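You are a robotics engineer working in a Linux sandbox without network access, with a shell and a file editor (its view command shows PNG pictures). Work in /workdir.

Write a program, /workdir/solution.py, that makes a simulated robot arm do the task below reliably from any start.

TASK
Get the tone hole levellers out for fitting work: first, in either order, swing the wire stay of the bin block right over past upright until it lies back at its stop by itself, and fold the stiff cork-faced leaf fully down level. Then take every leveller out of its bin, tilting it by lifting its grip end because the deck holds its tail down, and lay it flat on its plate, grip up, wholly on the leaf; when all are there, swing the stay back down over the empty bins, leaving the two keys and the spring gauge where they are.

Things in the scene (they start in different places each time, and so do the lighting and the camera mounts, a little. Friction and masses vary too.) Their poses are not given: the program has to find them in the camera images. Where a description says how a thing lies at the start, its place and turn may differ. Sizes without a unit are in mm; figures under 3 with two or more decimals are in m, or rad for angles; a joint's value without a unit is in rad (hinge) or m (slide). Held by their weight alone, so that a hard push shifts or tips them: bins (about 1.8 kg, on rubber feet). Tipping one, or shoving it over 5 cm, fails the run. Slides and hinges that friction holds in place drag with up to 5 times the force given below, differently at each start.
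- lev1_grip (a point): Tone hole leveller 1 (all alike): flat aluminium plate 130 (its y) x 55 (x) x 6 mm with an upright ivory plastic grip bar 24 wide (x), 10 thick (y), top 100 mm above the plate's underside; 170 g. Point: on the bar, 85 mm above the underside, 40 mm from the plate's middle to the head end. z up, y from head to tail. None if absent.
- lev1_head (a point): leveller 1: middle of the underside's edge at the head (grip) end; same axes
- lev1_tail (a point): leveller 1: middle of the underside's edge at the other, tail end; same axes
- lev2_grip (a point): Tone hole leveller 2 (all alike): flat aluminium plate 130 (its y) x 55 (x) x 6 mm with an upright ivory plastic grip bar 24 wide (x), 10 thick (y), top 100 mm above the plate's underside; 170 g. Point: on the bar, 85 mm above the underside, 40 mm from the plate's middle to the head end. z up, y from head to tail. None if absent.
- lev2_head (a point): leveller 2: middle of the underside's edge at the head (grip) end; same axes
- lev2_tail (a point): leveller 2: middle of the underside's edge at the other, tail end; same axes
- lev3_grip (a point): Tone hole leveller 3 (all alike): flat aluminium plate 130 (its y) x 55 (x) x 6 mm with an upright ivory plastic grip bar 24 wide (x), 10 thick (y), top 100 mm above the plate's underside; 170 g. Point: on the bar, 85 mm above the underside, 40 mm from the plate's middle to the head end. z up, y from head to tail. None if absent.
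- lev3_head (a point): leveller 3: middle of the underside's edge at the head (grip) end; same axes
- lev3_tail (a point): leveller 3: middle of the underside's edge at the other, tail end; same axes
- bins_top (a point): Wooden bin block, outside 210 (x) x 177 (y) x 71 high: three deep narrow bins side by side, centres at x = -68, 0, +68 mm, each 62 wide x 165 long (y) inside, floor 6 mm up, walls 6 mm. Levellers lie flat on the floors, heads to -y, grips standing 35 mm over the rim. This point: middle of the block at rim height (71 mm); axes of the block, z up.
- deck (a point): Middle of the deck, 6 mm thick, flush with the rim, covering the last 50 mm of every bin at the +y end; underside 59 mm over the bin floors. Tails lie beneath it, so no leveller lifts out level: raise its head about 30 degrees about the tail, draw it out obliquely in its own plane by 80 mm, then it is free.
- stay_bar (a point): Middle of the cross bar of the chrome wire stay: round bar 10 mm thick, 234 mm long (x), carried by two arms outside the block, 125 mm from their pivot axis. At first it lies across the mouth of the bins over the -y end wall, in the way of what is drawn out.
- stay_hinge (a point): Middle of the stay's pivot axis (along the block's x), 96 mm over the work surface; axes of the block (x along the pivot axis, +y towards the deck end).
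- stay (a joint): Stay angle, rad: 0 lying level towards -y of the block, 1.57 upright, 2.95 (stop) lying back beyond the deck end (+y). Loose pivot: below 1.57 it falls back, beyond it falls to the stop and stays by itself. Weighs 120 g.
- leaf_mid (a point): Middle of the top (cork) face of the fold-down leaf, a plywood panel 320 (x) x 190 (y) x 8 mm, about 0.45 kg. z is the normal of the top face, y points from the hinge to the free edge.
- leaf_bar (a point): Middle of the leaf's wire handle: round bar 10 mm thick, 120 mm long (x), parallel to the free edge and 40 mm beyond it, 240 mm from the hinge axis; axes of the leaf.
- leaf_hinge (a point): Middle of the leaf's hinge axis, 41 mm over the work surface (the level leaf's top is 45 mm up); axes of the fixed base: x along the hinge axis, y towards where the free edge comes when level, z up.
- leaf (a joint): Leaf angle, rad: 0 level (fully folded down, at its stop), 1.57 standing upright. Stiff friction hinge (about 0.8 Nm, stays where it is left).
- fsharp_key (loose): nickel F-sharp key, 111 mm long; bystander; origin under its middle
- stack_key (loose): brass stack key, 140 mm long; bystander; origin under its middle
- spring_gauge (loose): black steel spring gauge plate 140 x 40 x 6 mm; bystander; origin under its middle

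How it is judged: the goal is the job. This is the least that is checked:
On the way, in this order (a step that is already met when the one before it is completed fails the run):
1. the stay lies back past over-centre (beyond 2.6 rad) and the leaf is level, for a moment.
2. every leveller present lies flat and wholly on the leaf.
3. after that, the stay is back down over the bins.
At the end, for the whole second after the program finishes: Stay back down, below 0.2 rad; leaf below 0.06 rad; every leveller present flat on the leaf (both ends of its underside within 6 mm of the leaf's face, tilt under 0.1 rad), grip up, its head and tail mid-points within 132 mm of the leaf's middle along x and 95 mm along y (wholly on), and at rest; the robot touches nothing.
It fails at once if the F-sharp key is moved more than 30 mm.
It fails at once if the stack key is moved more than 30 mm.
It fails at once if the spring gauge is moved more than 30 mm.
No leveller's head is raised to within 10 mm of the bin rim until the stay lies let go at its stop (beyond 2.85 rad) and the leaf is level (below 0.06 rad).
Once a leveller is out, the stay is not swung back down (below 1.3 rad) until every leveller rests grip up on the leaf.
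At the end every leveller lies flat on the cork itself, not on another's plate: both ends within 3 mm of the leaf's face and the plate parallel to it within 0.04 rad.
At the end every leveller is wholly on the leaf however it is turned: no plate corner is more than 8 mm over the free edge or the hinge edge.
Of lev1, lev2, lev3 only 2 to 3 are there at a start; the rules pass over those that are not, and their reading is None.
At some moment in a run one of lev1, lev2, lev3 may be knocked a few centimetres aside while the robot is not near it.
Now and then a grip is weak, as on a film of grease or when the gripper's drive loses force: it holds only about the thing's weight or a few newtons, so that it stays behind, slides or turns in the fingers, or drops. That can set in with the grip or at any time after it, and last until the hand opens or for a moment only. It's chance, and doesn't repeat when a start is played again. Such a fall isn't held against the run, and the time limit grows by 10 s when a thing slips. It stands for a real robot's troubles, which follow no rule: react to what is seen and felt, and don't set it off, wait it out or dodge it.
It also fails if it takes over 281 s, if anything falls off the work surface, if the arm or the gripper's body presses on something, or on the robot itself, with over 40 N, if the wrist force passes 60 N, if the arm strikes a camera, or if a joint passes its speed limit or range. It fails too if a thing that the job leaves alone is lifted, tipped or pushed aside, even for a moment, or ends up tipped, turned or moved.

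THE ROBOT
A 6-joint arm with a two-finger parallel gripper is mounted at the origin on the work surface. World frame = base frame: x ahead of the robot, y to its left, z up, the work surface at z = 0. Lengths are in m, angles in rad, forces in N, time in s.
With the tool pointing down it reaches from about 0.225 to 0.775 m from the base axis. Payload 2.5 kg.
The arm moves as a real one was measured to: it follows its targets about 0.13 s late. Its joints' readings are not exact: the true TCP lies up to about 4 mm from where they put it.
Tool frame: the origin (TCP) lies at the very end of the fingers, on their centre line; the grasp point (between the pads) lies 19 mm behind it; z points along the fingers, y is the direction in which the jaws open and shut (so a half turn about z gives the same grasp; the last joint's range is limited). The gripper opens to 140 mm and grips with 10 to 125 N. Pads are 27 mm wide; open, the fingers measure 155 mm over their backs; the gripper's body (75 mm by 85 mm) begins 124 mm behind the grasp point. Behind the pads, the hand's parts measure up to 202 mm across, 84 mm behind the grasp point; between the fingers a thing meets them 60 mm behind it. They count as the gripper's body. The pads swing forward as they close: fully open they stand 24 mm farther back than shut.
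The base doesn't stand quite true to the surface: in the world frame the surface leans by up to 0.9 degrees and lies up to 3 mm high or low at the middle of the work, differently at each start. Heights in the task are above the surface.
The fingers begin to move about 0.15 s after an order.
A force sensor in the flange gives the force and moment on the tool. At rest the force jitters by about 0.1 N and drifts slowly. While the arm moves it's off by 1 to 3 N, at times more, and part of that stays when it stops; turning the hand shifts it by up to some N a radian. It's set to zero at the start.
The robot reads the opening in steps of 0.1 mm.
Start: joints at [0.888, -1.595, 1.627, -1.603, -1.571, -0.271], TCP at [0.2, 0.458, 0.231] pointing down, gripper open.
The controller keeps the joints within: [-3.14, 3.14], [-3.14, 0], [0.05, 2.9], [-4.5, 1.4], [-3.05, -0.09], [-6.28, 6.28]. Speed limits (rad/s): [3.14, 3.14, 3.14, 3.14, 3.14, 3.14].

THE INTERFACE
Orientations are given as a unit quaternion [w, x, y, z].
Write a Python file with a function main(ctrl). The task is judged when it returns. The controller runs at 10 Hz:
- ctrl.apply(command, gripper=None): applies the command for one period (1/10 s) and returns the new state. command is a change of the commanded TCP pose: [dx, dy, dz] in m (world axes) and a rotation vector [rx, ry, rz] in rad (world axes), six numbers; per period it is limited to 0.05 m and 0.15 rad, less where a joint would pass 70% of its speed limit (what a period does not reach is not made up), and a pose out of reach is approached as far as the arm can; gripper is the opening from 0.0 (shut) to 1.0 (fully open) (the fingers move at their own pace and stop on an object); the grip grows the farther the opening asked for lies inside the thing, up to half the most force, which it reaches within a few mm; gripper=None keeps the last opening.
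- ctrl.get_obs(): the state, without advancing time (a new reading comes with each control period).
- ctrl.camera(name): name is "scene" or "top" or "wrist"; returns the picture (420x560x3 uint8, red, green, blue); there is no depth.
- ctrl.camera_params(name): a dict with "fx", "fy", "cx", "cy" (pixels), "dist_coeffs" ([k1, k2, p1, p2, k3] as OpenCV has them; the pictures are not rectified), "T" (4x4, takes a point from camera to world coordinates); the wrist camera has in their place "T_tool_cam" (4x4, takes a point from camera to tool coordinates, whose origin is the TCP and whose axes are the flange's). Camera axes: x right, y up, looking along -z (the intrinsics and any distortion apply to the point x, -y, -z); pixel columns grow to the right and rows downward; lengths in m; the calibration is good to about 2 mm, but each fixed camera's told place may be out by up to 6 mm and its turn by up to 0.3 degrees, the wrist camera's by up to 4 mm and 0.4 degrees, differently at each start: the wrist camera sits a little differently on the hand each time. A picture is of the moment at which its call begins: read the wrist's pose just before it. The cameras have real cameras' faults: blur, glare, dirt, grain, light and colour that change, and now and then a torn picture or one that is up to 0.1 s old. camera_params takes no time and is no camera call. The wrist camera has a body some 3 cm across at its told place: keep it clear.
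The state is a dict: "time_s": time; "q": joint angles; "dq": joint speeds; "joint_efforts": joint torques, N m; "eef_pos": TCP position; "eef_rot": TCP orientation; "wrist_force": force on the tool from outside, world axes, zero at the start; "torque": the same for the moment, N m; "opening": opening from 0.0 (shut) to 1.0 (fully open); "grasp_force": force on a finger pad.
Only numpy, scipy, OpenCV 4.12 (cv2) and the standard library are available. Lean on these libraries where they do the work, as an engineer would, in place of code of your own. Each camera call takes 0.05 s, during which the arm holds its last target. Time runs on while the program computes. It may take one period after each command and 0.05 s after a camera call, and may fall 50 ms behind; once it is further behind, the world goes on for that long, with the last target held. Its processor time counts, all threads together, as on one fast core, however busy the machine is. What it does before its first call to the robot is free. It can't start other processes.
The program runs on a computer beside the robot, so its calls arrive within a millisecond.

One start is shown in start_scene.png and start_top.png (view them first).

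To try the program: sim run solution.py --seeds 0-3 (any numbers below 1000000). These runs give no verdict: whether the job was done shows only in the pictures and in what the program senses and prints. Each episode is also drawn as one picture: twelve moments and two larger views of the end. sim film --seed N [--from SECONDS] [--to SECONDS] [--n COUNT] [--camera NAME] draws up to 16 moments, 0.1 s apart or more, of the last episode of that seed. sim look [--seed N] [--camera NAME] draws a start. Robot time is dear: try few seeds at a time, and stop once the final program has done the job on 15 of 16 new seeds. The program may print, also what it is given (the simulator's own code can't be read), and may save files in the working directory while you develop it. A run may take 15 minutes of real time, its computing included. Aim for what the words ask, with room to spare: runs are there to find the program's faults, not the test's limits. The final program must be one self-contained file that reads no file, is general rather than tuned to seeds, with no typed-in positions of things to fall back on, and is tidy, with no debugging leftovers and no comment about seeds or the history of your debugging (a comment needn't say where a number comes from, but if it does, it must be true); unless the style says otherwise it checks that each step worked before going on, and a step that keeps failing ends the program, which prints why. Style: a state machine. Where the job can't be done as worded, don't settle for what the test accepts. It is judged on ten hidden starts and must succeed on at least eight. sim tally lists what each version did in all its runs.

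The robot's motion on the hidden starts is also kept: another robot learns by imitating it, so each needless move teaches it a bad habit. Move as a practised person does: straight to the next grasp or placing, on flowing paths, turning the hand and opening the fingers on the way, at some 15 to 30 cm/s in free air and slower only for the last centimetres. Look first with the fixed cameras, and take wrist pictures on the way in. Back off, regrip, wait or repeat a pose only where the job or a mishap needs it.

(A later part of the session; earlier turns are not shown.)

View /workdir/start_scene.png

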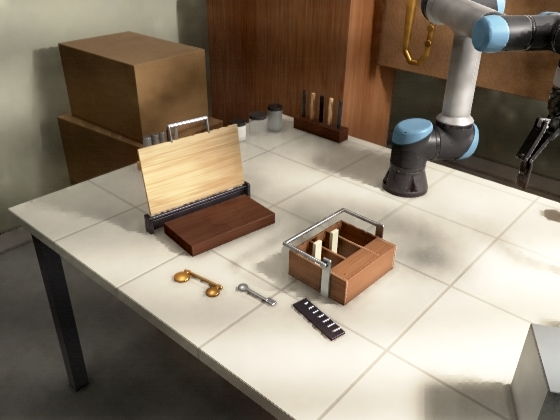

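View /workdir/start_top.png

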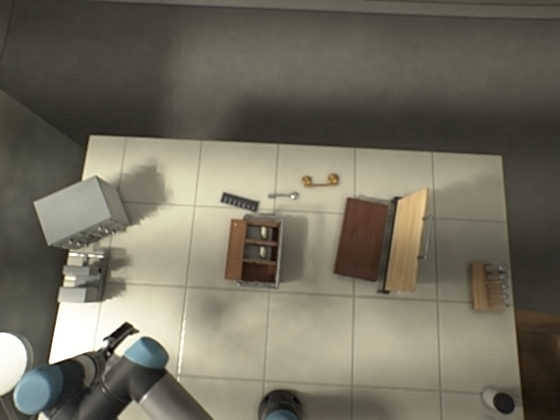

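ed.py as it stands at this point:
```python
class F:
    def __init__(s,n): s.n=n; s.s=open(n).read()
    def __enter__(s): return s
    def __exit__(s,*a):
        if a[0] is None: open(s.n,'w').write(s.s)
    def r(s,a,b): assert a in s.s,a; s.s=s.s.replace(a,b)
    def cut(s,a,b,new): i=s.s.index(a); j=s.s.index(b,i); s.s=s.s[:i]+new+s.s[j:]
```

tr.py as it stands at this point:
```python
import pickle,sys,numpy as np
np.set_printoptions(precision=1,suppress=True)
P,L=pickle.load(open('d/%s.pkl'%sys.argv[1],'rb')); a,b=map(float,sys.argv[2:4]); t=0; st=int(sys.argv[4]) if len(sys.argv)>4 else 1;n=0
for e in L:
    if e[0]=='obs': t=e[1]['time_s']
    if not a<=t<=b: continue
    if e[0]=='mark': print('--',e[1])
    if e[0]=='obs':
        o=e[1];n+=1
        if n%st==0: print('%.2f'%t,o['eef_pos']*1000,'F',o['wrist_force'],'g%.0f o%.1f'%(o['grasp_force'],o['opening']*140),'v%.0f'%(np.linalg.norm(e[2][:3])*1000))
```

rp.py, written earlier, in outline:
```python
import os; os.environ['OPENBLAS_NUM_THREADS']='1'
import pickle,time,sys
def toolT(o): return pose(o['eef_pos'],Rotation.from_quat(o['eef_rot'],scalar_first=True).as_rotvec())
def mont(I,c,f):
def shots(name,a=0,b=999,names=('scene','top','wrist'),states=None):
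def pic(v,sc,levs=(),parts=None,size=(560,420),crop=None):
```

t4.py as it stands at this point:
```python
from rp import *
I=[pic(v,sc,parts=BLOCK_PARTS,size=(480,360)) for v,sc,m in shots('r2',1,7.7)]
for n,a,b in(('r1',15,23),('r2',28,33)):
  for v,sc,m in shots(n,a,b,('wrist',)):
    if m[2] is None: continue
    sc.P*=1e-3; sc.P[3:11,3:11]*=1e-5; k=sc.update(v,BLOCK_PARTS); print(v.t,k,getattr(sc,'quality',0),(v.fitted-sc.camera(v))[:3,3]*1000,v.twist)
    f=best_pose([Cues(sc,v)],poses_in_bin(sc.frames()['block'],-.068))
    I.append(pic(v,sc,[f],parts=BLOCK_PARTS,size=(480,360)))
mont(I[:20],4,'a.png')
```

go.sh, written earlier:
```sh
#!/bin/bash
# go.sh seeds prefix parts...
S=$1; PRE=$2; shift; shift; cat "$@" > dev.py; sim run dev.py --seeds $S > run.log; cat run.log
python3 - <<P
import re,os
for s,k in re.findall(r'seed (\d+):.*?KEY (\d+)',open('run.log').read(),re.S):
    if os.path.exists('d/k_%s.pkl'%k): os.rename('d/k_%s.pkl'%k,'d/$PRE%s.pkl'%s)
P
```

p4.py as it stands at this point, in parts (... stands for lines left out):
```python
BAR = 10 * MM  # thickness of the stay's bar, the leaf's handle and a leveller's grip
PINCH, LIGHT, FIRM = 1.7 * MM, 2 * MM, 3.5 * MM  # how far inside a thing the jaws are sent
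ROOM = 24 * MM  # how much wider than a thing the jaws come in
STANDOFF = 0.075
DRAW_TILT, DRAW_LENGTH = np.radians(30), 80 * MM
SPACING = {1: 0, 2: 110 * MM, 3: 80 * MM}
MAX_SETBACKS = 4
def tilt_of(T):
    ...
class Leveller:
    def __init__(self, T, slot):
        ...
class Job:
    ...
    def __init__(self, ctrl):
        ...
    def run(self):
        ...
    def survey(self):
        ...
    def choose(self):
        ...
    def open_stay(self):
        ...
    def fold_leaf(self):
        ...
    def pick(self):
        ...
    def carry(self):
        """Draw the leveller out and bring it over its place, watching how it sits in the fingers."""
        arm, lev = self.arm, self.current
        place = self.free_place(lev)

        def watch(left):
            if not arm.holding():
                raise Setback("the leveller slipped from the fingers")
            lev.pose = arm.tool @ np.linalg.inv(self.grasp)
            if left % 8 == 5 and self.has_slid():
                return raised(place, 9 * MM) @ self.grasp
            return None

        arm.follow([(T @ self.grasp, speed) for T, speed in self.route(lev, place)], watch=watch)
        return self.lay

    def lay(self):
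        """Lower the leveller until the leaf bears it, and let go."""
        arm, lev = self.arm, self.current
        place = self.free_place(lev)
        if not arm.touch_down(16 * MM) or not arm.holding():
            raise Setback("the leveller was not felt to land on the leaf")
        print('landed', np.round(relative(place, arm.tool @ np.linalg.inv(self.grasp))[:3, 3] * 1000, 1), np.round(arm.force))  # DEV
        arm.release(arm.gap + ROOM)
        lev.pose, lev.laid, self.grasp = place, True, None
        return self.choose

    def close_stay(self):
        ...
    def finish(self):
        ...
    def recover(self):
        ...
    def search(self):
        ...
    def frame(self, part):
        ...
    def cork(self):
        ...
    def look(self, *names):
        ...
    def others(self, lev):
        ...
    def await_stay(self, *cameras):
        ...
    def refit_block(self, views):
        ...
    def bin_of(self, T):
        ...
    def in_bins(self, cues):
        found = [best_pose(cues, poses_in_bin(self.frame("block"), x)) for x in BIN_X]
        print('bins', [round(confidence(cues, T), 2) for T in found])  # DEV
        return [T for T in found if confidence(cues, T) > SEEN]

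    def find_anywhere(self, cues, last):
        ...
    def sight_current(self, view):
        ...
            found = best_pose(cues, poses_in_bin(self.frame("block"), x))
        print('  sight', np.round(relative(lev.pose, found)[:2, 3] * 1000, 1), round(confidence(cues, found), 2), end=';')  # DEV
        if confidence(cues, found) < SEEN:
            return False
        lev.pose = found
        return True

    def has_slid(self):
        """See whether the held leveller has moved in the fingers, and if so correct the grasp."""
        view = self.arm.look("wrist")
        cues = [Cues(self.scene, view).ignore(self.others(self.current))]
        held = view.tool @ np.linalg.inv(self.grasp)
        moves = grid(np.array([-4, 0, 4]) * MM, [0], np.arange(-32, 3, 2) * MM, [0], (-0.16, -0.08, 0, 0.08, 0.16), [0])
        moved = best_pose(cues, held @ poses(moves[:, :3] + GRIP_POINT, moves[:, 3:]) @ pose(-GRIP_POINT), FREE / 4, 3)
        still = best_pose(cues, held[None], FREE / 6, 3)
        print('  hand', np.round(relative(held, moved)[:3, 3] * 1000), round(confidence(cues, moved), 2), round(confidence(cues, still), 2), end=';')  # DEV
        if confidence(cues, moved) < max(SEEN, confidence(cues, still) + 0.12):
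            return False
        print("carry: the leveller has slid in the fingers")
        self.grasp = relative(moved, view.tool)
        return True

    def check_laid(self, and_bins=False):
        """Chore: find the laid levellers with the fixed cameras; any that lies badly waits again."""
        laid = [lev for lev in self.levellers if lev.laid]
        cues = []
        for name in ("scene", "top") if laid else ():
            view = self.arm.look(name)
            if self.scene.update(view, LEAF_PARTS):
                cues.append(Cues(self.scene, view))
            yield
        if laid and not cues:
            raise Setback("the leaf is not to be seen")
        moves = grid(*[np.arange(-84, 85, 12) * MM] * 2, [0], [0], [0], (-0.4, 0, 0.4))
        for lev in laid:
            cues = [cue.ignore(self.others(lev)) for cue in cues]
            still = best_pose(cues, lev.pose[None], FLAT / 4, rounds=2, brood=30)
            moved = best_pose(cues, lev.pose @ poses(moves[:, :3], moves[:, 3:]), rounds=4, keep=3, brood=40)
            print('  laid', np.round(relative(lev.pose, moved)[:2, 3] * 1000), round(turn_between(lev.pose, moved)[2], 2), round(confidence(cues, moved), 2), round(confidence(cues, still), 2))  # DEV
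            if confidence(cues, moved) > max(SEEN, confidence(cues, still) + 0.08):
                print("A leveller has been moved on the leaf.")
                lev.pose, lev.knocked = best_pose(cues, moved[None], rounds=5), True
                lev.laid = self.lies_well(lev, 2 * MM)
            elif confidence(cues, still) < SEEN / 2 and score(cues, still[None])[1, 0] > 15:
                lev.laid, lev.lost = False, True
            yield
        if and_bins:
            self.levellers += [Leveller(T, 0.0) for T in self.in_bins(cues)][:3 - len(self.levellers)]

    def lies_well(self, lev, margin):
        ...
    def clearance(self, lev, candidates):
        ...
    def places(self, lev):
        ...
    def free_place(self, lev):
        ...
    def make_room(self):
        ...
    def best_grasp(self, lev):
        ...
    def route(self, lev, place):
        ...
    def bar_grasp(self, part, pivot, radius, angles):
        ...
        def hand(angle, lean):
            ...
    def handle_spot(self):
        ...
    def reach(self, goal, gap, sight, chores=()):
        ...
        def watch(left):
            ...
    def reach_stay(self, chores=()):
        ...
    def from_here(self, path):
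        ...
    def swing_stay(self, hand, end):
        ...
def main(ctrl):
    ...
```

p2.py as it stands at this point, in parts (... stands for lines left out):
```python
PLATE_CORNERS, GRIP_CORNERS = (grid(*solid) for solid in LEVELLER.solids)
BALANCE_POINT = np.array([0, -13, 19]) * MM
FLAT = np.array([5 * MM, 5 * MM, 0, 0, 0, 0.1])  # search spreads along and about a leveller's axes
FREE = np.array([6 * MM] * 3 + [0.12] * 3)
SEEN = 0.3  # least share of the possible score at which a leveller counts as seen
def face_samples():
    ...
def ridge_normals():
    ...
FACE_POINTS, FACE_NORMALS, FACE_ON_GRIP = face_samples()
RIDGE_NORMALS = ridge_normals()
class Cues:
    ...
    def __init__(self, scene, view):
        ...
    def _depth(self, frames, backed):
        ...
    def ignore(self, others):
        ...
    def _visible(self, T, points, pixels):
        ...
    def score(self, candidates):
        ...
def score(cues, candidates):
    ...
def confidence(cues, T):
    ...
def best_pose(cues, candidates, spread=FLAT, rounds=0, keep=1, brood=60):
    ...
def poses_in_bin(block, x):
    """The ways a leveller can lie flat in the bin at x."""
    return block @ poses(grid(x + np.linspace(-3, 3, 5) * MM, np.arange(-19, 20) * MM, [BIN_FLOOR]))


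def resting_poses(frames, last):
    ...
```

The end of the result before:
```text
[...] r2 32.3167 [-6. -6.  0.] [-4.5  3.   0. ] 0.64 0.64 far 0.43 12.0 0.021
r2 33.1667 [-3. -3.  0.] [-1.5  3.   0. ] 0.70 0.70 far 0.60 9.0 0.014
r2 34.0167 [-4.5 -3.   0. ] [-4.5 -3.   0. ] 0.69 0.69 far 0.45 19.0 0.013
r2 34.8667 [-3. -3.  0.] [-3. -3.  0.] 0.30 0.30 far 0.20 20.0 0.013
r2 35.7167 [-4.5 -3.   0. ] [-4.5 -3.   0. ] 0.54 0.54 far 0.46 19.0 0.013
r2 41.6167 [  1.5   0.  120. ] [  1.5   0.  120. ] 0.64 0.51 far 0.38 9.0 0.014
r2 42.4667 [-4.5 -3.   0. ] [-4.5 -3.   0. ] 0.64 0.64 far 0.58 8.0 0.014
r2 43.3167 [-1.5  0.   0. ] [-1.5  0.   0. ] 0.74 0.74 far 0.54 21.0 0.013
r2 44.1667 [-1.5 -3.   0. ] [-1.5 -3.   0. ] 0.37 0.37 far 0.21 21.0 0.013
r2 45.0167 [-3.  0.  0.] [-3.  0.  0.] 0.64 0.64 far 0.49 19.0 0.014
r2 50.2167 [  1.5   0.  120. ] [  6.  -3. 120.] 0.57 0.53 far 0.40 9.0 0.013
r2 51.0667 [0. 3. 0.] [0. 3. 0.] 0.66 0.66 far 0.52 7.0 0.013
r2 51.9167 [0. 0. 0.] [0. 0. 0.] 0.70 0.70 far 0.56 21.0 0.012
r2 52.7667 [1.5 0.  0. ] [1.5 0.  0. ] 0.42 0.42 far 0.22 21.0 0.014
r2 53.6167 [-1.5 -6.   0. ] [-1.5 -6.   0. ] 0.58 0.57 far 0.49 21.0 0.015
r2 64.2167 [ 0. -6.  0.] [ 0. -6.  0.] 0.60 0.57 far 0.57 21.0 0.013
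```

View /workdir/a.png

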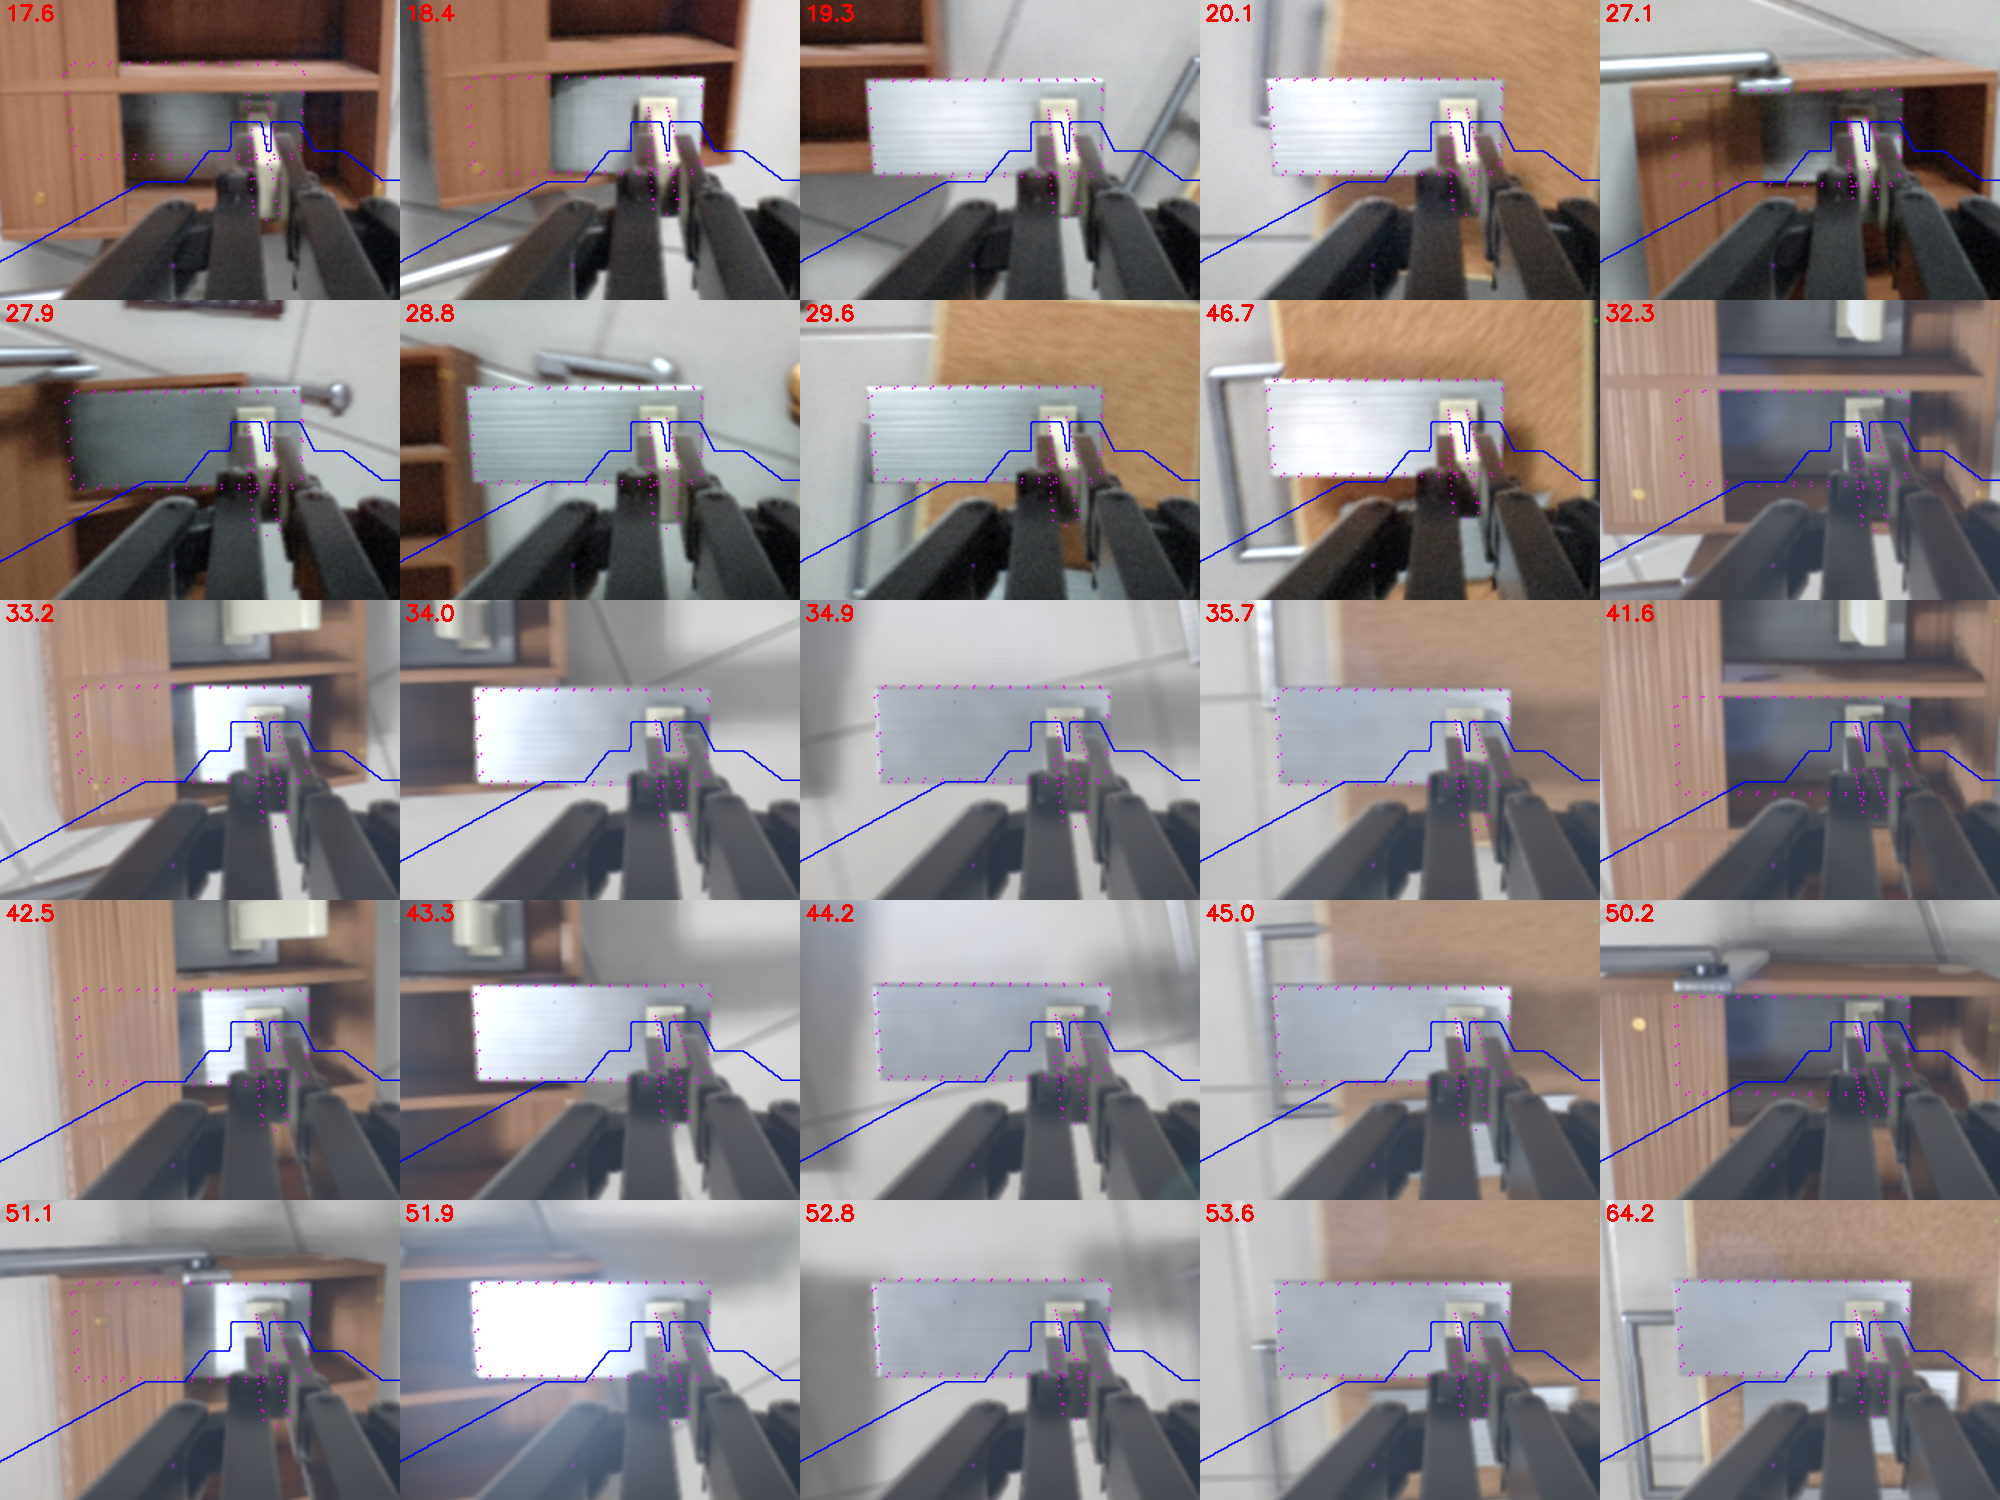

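```bash
cd /workdir; python3 - <<'E'
from ed import F
with F('p4.py') as f:
    f.cut("    def has_slid","    def check_laid",'''    def has_slid(self, taken):
        """See whether the leveller has left the grasp in which it was taken; if so correct the grasp."""
        view = self.arm.look("wrist")
        cues = [Cues(self.scene, view)]
        moves = grid(np.arange(-6, 7, 1.5) * MM, [0], np.arange(-33, 4, 3) * MM, [0], np.arange(-3, 4) * 0.1, [0])
        moved = view.tool @ np.linalg.inv(taken) @ poses(moves[:, :3] + GRIP_POINT, moves[:, 3:]) @ pose(-GRIP_POINT)
        earned, possible = score(cues, moved)
        best, still = np.argmax(earned), (moves[:, 2] > -7 * MM) & (moves[:, 4] == 0)
        print('  hand', np.round(moves[best][[0, 2, 4]] * 1000), round(earned[best], 1), round(earned[still].max(), 1), end=';')  # DEV
        if possible[best] < 15 or earned[best] < max(1.5 * SEEN * possible[best], earned[still].max() + 1.5):
            return False
        print("carry: the leveller has slid in the fingers")
        self.grasp = relative(moved[best], view.tool)
        return True

''')
    f.r("        place = self.free_place(lev)\n\n        def watch","        place, taken = self.free_place(lev), self.grasp\n\n        def watch")
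    f.r("if left % 8 == 5 and self.has_slid():","if left in (12, 6) and self.has_slid(taken):")
    f.r("[round(confidence(cues, T), 2) for T in found]","np.round([confidence(cues, T) for T in found], 2)")
with F('p2.py') as f: f.r("np.linspace(-3, 3, 5)","np.linspace(-2, 2, 5)")
E
./go.sh 2,6,9,11 r p1.py p2.py p3.py p4.py rec.py
```

```text
seed 2: ran (75.38 s, 5.08 s of it while the program computed)
  peaks (forces smoothed over 0.04 s; joint_speed as a share of its limit): {'wrist_N': 28.53, 'joint_speed': 0.47}
  printed:
    KEY 3778843
    bins [0.59 0.74 0.66]
    leaf creep True 2.6 from 1.59 [-4.  0. 24.]
    leaf 0.008
    pick: the wrist camera does not find the thing to grasp
       t 17.2917
    search [-68.  12.   6.] [0. 0. 0.] 0.67
      sight [-1.1 -1.1] 0.68;  sight [ 1. -0.] 0.67;  hand [ 0. -3.  0.] 8.0 8.0;  hand [-2. -3.  0.] 12.6 12.6;landed [ 0.  -0.1  0.6] [-3.  1. 10.]
      sight [-1.6 -8.2] 0.28;  sight [ -1.5 -11.2] 0.35;  sight [ 0. -1.] 0.6;  laid [2. 1.] 0.02 0.53 0.53
      hand [0. 0. 0.] 8.6 8.6;  hand [-3. -6.  0.] 12.0 12.0;landed [ 0.  -0.   0.6] [-3.  0.  7.]
      sight [ -1.5 -10.9] 0.32;  sight [-2.  1.] 0.43;  sight [-0. -2.] 0.55;  laid [1. 2.] 0.02 0.59 0.58
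      laid [1. 1.] -0.03 0.57 0.56
      hand [3. 0. 0.] 10.6 10.6;  hand [ 0. -6.  0.] 12.6 12.6;landed [-0.   0.   0.5] [-2. -0.  5.]
      laid [2. 0.] -0.02 0.53 0.54
      laid [1. 2.] -0.02 0.64 0.63
      laid [4. 3.] -0.03 0.66 0.64
    bins [-0.34 -0.26 -0.16]
      laid [ 1. -0.] -0.02 0.58 0.58
      laid [1. 2.] -0.01 0.59 0.59
      laid [-19.  34.] -0.03 0.57 -0.32
    A leveller has been moved on the leaf.
      sight [-5. -1.] 0.7;  sight [-0.6  3.4] 0.57;  sight [ 0.  -4.7] 0.56;  laid [1. 1.] -0.02 0.57 0.57
      laid [0. 2.] -0.01 0.58 0.58
      hand [-2. -9.  0.] 15.6 15.5;landed [ 0.1 -0.1 -0. ] [-3.  1.  9.]
      laid [1. 2.] 0.02 0.54 0.54
      laid [1. 2.] -0.02 0.64 0.64
      laid [3. 3.] -0.02 0.65 0.63
    bins [-0.35 -0.24 -0.18]
      laid [1. 0.] -0.02 0.59 0.59
      laid [1. 2.] -0.02 0.65 0.64
      laid [4. 2.] -0.03 0.64 0.62
    Done: 3 levellers lie on the leaf and the stay is down.
seed 6: ran (39.88 s, 0.53 s of it while the program computed)
  peaks (forces smoothed over 0.04 s; joint_speed as a share of its limit): {'wrist_N': 31.09, 'joint_speed': 0.36}
  printed:
    KEY 4214335
    bins [-0.17  0.65  0.61]
    leaf creep True 5.1 from 1.4 [-14.   0.  21.]
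    leaf -0.003
      sight [-0.2  5.7] 0.31;  sight [-1. -0.] 0.44;  sight [ 2.  -3.1] 0.48;  hand [0. 3. 0.] 16.3 16.3;  hand [0. 3. 0.] 17.6 17.6;landed [ 0.1 -0.   0.5] [-1. -2. 11.]
      sight [1.8 6.5] 0.38;  sight [-0.9 -3.3] 0.63;  laid [ 5. 59.] 0.02 0.48 -0.26
    A leveller has been moved on the leaf.
      hand [0. 3. 0.] 16.3 16.3;  hand [0. 3. 0.] 17.0 17.0;landed [ 0.1 -0.  -0.1] [-2. -2. 12.]
      sight [14.2 13.8] 0.18;  sight [1.2 3.4] 0.6;  sight [-3.6 -2.4] 0.57;  laid [2. 1.] -0.0 0.6 0.6
      hand [2. 3. 0.] 20.0 20.0;landed [-0.   0.  -0.4] [-1. -2.  8.]
      laid [ 2. -0.] 0.0 0.6 0.6
      laid [ 1. -0.] -0.01 0.59 0.59
    bins [-0.05 -0.17 -0.28]
      laid [ 1. -1.] -0.0 0.63 0.63
      laid [ 1. -0.] 0.0 0.59 0.59
    Done: 2 levellers lie on the leaf and the stay is down.
seed 9: ran (62.5 s, 0.8 s of it while the program computed)
  peaks (forces smoothed over 0.04 s; joint_speed as a share of its limit): {'wrist_N': 21.46, 'joint_speed': 0.31}
  printed:
    KEY 3939675
    bins [0.6  0.72 0.64]
    lean 0.05
    leaf creep True 5.0 from 1.74 [-11.  -2.  16.]
    leaf 0.0024
      sight [-2.9 -6.6] 0.53;  sight [0.7 4.6] 0.48;  hand [0. 0. 0.] 14.7 14.7;  hand [-2. -3.  0.] 12.6 12.6;landed [-0.   0.1  1.9] [-3. -0.  3.]
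      sight [-0.2 -1.3] 0.38;  sight [ 2.1 -2.5] 0.5;  laid [0. 2.] 0.03 0.46 0.46
      hand [  5.   0. 100.] 16.3 16.2;  hand [-6. -3.  0.] 11.7 11.7;landed [ 0.2 -0.   1.5] [-3. -0.  6.]
      sight [ 1.9 -3.4] 0.53;  laid [0. 0.] 0.02 0.38 0.38
      laid [-2.  2.] -0.01 0.48 0.47
      hand [  5.  -3. 100.] 17.4 16.2;  hand [  5.  -3. 100.] 9.5 9.3;landed [ 0.1 -0.   1.3] [-4. -1.  3.]
      laid [1. 1.] 0.02 0.51 0.51
      laid [-2.  1.] -0.01 0.52 0.52
      laid [-1.  2.] 0.03 0.5 0.5
    bins [-0.34 -0.41 -0.46]
      laid [0. 1.] 0.02 0.35 0.36
      laid [0. 1.] -0.07 0.47 0.46
      laid [-34.  47.] 0.01 0.59 -0.35
    A leveller has been moved on the leaf.
      sight [ 0.3 -7.8] 0.54;  sight [-1.6  2. ] 0.44;  sight [ 0.8 -0.3] 0.53;  laid [-0. -1.] 0.02 0.45 0.45
      laid [-6.  0.] 0.02 0.34 0.32
      hand [0. 0. 0.] 14.6 14.6;landed [ 0.2  0.  -0.8] [-3. -1.  5.]
      laid [0. 1.] 0.02 0.5 0.5
      laid [-7.  1.] 0.03 0.5 0.42
    A leveller has been moved on the leaf.
      laid [5. 1.] 0.0 0.52 0.49
    bins [-0.31 -0.38 -0.39]
      laid [-0.  2.] 0.02 0.35 0.35
      laid [-0.  2.] -0.03 0.52 0.51
      laid [5. 1.] -0.01 0.53 0.5
    Done: 3 levellers lie on the leaf and the stay is down.
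seed 11: ran (62.88 s, 5.03 s of it while the program computed)
  peaks (forces smoothed over 0.04 s; joint_speed as a share of its limit): {'wrist_N': 13.89, 'joint_speed': 0.37}
  printed:
    KEY 3690999
    bins [0.61 0.73 0.61]
    leaf creep True 9.4 from 1.4 [ 5.  2. 10.]
    leaf 0.0014
      sight [7.1 3.6] 0.35;  sight [ 2.1 -0.1] 0.5;  sight [-0.7 -2.6] 0.59;  hand [ 0. -3.  0.] 4.5 4.5;  hand [-2. -6.  0.] 12.6 12.6;landed [ 0.2 -0.2  3.2] [-4.  5. 11.]
      sight [8.6 1. ] 0.52;  sight [-0.8  0.3] 0.61;  laid [2. 1.] -0.01 0.69 0.69
    carry: the leveller slipped from the fingers
       t 29.1667
    search [ 2. 16.  6.] [0. 0. 0.] 0.74
      sight [-0.  1.] 0.67;  sight [-1. -0.] 0.62;  laid [1. 2.] -0.02 0.74 0.73
      hand [3. 0. 0.] 6.9 6.9;  hand [ 0. -9.  0.] 12.0 11.5;landed [ 0.2 -0.1  3.2] [-3.  4.  9.]
      sight [9.  6.4] 0.44;  sight [ 0. -0.] 0.42;  sight [-1. -6.] 0.52;  laid [2. 0.] -0.0 0.65 0.65
      laid [4. 3.] -0.01 0.74 0.73
      hand [ -2. -21.   0.] 6.1 3.6;  hand [  0. -21.   0.] 11.8 8.5;carry: the leveller has slid in the fingers
    landed [-0.1 -0.  -5.1] [-2.  2.  4.]
      laid [2. 0.] 0.0 0.67 0.68
      laid [4. 2.] -0.0 0.7 0.68
      laid [3. 1.] 0.02 0.68 0.66
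    bins [-0.24 -0.22 -0.14]
      laid [1. 1.] -0.02 0.69 0.69
      laid [4. 3.] 0.0 0.71 0.69
      laid [4. 0.] 0.0 0.68 0.66
    Done: 3 levellers lie on the leaf and the stay is down.
seed 2 drawn, picture: /workdir/pics/film_26_2.png
seed 6 drawn, picture: /workdir/pics/film_26_6.png
seed 9 drawn, picture: /workdir/pics/film_26_9.png
seed 11 drawn, picture: /workdir/pics/film_26_11.png
4 run
```

```bash
cd /workdir; python3 tr.py r11 27.8 29.5; for s in 2 9 11; do python3 tr.py r$s 0 99 | grep -A1 -E '^-- (close_stay|finish|lay|open_stay)' | grep -v '^--$' | paste - - | cut -c1-22 | tr '\n' ' '; echo; done; python3 tr.py r11 47.5 54.5 2; python3 tr.py r9 3.5 7.5 2
cat > t4.py <<'E'
from rp import *
I=[]
for n,a,b in(('r2',15,17.4),('r9',13,36),('r11',15,28)):
  for v,sc,m in shots(n,a,b,('wrist',),('pick',)):
    sc.P*=1e-2; sc.P[3:11,3:11]*=1e-4; k=sc.update(v,BLOCK_PARTS); B=sc.frames()['block']; x=BIN_X[np.abs(BIN_X-relative(B,m[2])[0,3]).argmin()]
    c=[Cues(sc,v)];f=best_pose(c,poses_in_bin(B,x))
    print(v.t,k,np.array(getattr(sc,'quality',0)),(v.fitted-sc.camera(v))[:3,3]*1000,v.twist[:3],relative(B,f)[:2,3]*1000,score(c,f[None]).T,relative(f,v.tool)[:3,3]*1000)
    I.append(pic(v,sc,[f],parts=BLOCK_PARTS,size=(400,300),crop=(40,10,440,310)))
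mont(I[:25],5,'a.png')
E
python3 t4.py
```

View /workdir/a.png

```text
27.87 [517.7 301.5  69.4] F [-0.6  0.5  0.6] g0 o24.1 v0
27.97 [517.9 301.6  69.2] F [-2.1  0.4  3.3] g28 o9.1 v0
-- carry
28.07 [517.7 301.7  69.3] F [-1.5 -0.   1. ] g28 o9.0 v3
28.17 [517.6 302.8  71. ] F [-1.5 -0.6 -0.6] g28 o9.0 v5
28.27 [517.2 305.3  74.4] F [-1.6 -0.5  0. ] g5 o9.8 v8
28.37 [516.7 309.4  80.2] F [-1.8  0.5 -0.7] g3 o9.9 v9
28.47 [516.1 314.3  86.9] F [-2.3  1.8 -0.7] g3 o9.9 v9
28.57 [515.5 319.7  93.5] F [-2.   2.1  0.4] g3 o9.9 v8
28.67 [514.7 325.5  99.2] F [-1.9  1.3 -0.1] g3 o10.0 v8
28.77 [514.  331.7 104.4] F [-1.8  1.9  0.3] g3 o10.0 v8
28.87 [513.2 337.5 109.1] F [-0.9  1.1 -0.9] g3 o10.0 v6
28.97 [512.8 340.2 114.3] F [-0.7  3.2 -0.8] g3 o10.3 v10
29.07 [513.3 335.6 121.2] F [-1.3  4.5 -0.8] g3 o11.4 v17
29.17 [514.7 324.2 129.8] F [-1.6  5.2 -1. ] g0 o8.1 v18
-- recover
29.27 [516.3 314.2 136.6] F [-0.8 -0.4  2.3] g0 o8.0 v22
29.37 [515.4 319.8 132.9] F [-1.4  3.2 -1. ] g0 o17.9 v0
-- search
29.47 [514.8 323.3 130.8] F [-0.8  2.3  0.4] g0 o32.0 v4
-- open_stay	0.69 [200 -- lay	29.05 [ 373.4 - -- lay	37.80 [ 453.4 - -- lay	46.35 [ 533.3 - -- close_stay	47.25 [  -- finish	54.55 [422.8 -- open_stay	55.50 [42 -- lay	64.90 [ 533.3 - -- close_stay	65.90 [  -- finish	73.20 [422.6 
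-- open_stay	0.66 [200 -- lay	21.01 [ 535.8 - -- lay	28.16 [ 615.1 - -- lay	35.41 [ 694.6 - -- close_stay	36.21 [  -- finish	42.81 [617.5 -- open_stay	43.76 [61 -- lay	52.56 [ 694.6 - -- close_stay	53.66 [  -- finish	60.33 [615.1 
-- open_stay	0.67 [200 -- lay	23.22 [ 438.9 - -- lay	41.80 [ 518.3 - -- lay	50.95 [ 597.7 - -- close_stay	53.05 [  -- finish	60.75 [491.2 
47.65 [581.7 338.8 120.6] F [-1.   5.4 -3.4] g12 o9.5 v16
47.85 [584.8 314.  137.6] F [-1.3  3.1 -3.5] g23 o8.9 v18
48.05 [588.7 281.8 151.6] F [-1.8  4.  -3.2] g23 o8.9 v22
48.25 [593.9 238.9 155.9] F [-2.3  8.6  7.4] g26 o8.9 v23
48.45 [599.7 191.5 156.6] F [-2.   3.   2.5] g24 o8.9 v27
48.65 [603.1 137.3 155.6] F [-1.   0.9  0.1] g23 o8.9 v28
48.85 [603.2  82.7 154.4] F [-1.5 -0.2 -2.6] g23 o8.9 v28
49.05 [602.6  27.7 153. ] F [-0.7  2.2 -2.3] g23 o8.9 v28
49.25 [602.  -27.5 151.5] F [-1.5  1.9  0.1] g23 o8.9 v28
49.45 [601.3 -82.7 150.1] F [-1.2  0.8 -0.2] g23 o8.9 v28
49.70 [ 600.4 -143.7  148.4] F [-1.5  0.6 -1.1] g23 o8.9 v28
49.90 [ 600.1 -193.3  147.3] F [-1.   1.  -1.4] g23 o8.9 v28
50.10 [ 599.4 -248.2  145.8] F [-1.2  1.3 -1.4] g23 o8.9 v27
50.35 [ 598.1 -302.6  146.7] F [-1.1  1.7 -3.2] g23 o8.9 v29
50.55 [ 598.3 -327.8  165. ] F [-0.2  1.8 -0. ] g23 o8.9 v10
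50.75 [ 597.8 -339.4  154.2] F [-2.4  0.1 -1.2] g23 o8.9 v9
-- lay
50.95 [ 597.7 -340.3  140.2] F [-1.6  1.  -1.8] g23 o8.9 v1
51.15 [ 597.7 -340.4  137. ] F [-1.9  0.6 -1.5] g23 o8.9 v1
51.35 [ 597.7 -340.4  135.3] F [-1.4  1.1 -1.6] g23 o8.9 v1
51.55 [ 597.7 -340.5  133.7] F [-2.4  0.8 -1.2] g23 o8.9 v1
51.75 [ 597.7 -340.4  132.1] F [-1.9  1.  -1.2] g23 o8.9 v1
51.95 [ 597.7 -340.5  130.5] F [-1.7  1.3 -2.3] g23 o8.9 v1
52.15 [ 597.7 -340.4  128.9] F [-1.2  0.9 -1.3] g23 o8.9 v1
52.35 [ 597.7 -340.4  127.3] F [-0.8  1.2 -1.1] g23 o8.9 v1
52.55 [ 597.8 -340.4  125.7] F [-0.9  1.7 -2. ] g23 o8.9 v1
52.75 [ 597.8 -340.5  124.4] F [-2.5  1.9  3.8] g24 o8.9 v1
52.95 [ 597.8 -340.5  124.3] F [-1.4  1.2  0.4] g0 o18.8 v0
-- choose
-- close_stay
53.15 [ 597.6 -340.4  128.6] F [-1.6  0.8 -1.2] g0 o32.9 v11
53.35 [ 597.5 -339.9  151.5] F [-2.2  0.9  1.1] g0 o32.9 v12
53.55 [ 594.6 -322.4  169.1] F [-2.3  0.1  0.6] g0 o32.9 v23
53.75 [ 587.3 -277.4  172.3] F [-1.3  0.  -0.3] g0 o34.0 v27
53.95 [ 578.4 -223.9  172.7] F [-0.8  1.8  0. ] g0 o34.0 v27
54.15 [ 569.4 -169.9  172.8] F [-0.4 -1.  -0.7] g0 o34.0 v27
54.35 [ 560.4 -115.8  172.8] F [-2.3  0.2  1.8] g0 o34.0 v27
3.61 [618.3  20.4 120.5] F [-2.1 -1.3  0.6] g0 o34.0 v10
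3.81 [618.6  20.1 100.9] F [-1.5 -1.3 -1.1] g0 o34.0 v10
4.01 [618.5  20.2  82.5] F [-1.  -0.8 -1.1] g0 o34.0 v5
4.21 [618.4  20.2  74.8] F [-2.1 -1.4 -0.7] g0 o24.1 v0
4.46 [618.2  20.7  75. ] F [-1.5  1.6 -2.4] g17 o8.9 v5
4.66 [618.   21.4  88.1] F [ 0.3  0.3 -5.3] g17 o8.9 v17
4.86 [616.4  27.8 118.4] F [ 0.1  2.6 -6.5] g17 o8.9 v18
5.06 [611.8  42.1 149.7] F [-1.6  3.2 -8.7] g17 o8.9 v18
5.26 [605.3  63.6 176.2] F [ -2.4   1.2 -11.2] g16 o8.9 v18
5.46 [597.5  90.7 195.9] F [ 0.1 -4.3 -1.3] g0 o10.9 v18
5.66 [588.5 122.3 206.9] F [-1.3 -4.2 -1.5] g0 o11.1 v18
5.86 [578.8 155.6 207.4] F [-1.5 -2.8 -1.6] g0 o11.1 v18
6.06 [569.6 187.5 197.6] F [-0.2 -2.7 -0.3] g0 o11.1 v18
6.26 [561.5 215.3 178.4] F [-1.2 -1.4  0.2] g0 o11.1 v18
6.46 [555.1 237.  152.1] F [-0.6 -2.1 -0.3] g0 o11.1 v17
6.66 [550.9 250.6 122.2] F [-0.3 -3.9 -1.9] g2 o11.1 v10
6.86 [550.1 254.4 106.5] F [ 1.1 -9.3  5.6] g4 o11.1 v9
-- choose
-- fold_leaf
7.16 [550.  253.6 111.5] F [-1.2 -2.4 -1.8] g0 o34.0 v4
7.36 [549.9 253.5 124.5] F [-1.6 -3.5 -1.8] g0 o34.0 v16
16.2917 False [0.305 0.009] [ 0.123 -1.274 -0.037] [-0.025  0.274  0.008] [-67.  -6.] [[ 6.465 25.31 ]] [  74.923 -178.362  137.195]
16.7417 False [0.217 0.005] [ 0.131 -1.227 -0.031] [-0.025  0.264  0.007] [-68.   4.] [[ 2.21  12.328]] [ 27.629 -90.422 138.921]
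17.0917 False [0.06  0.318] [ 0.056 -0.507  0.143] [-0.01   0.109 -0.028] [-70.   2.] [[14.718 26.308]] [  6.025 -41.297 134.819]
17.2417 False [0.11  0.358] [ 0.049 -0.417  0.369] [-0.01   0.089 -0.073] [-70.   2.] [[16.796 26.068]] [  1.955 -33.391 127.376]
15.8583 True [0.358 0.069] [0.043 0.094 0.317] [-0.014  0.038  0.203] [-69.   8.] [[24.551 42.63 ]] [ -16.431 -178.217  108.755]
16.3083 False [0.301 0.08 ] [ 0.134 -1.316 -0.094] [-0.037  0.243  0.024] [-69.   5.] [[13.591 30.681]] [  -8.23  -101.889  135.493]
16.6583 True [0.379 1.972] [-0.318  4.363 -0.954] [-0.017  0.114 -0.028] [-68.  13.] [[14.321 27.221]] [ -1.796 -55.822 134.463]
22.9083 True [0.396 0.015] [-0.099 -0.375  0.037] [ 0.073  0.262 -0.022] [-2.  9.] [[16.45  39.633]] [ -90.996 -187.701  154.167]
23.3583 True [0.367 0.341] [ 0.82  3.27 -0.25] [ 0.07   0.254 -0.021] [1. 8.] [[14.871 35.976]] [-37.088 -94.925 145.956]
23.7083 True [0.544 1.678] [ 0.459  3.087 -0.938] [ 0.029  0.105 -0.042] [-1.  7.] [[15.136 26.76 ]] [ -7.193 -47.6   136.518]
30.1583 False [0.324 0.191] [-0.285 -1.381  0.111] [ 0.061  0.269 -0.022] [66. 12.] [[14.181 39.86 ]] [ -85.924 -195.755  154.216]
30.6083 False [0.31  0.464] [-0.275 -1.356  0.11 ] [ 0.059  0.264 -0.022] [67.  8.] [[13.041 36.155]] [-33.841 -95.352 145.411]
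30.9583 True [0.583 1.333] [ 0.55   3.271 -0.948] [ 0.026  0.114 -0.041] [68. 12.] [[15.982 25.975]] [ -7.788 -49.317 135.963]
17.0667 True [0.474 0.406] [-0.901  3.884  0.114] [-0.06   0.273  0.006] [-70.  13.] [[13.261 36.16 ]] [  12.693 -222.923  138.144]
17.5167 True [0.516 0.449] [-0.811  4.062  0.043] [-0.047  0.272  0.003] [-68.  14.] [[16.889 30.16 ]] [   3.486 -110.948  139.806]
17.8667 True [0.536 1.514] [-0.747  3.484 -0.659] [-0.017  0.118 -0.025] [-69.  12.] [[18.019 25.597]] [  0.722 -51.961 136.393]
26.0167 True [0.513 0.133] [-0.097  0.449 -0.021] [ 0.031  0.271 -0.011] [2. 8.] [[24.454 42.352]] [ -45.951 -205.603  149.563]
26.4667 False [0.273 0.247] [-0.199 -1.329  0.079] [ 0.042  0.259 -0.016] [2. 7.] [[18.558 31.08 ]] [-16.155 -99.03  143.906]
26.8167 True [0.622 2.088] [ 0.101  3.165 -0.769] [ 0.016  0.102 -0.036] [1. 9.] [[18.057 25.768]] [ -2.544 -51.72  136.165]
```

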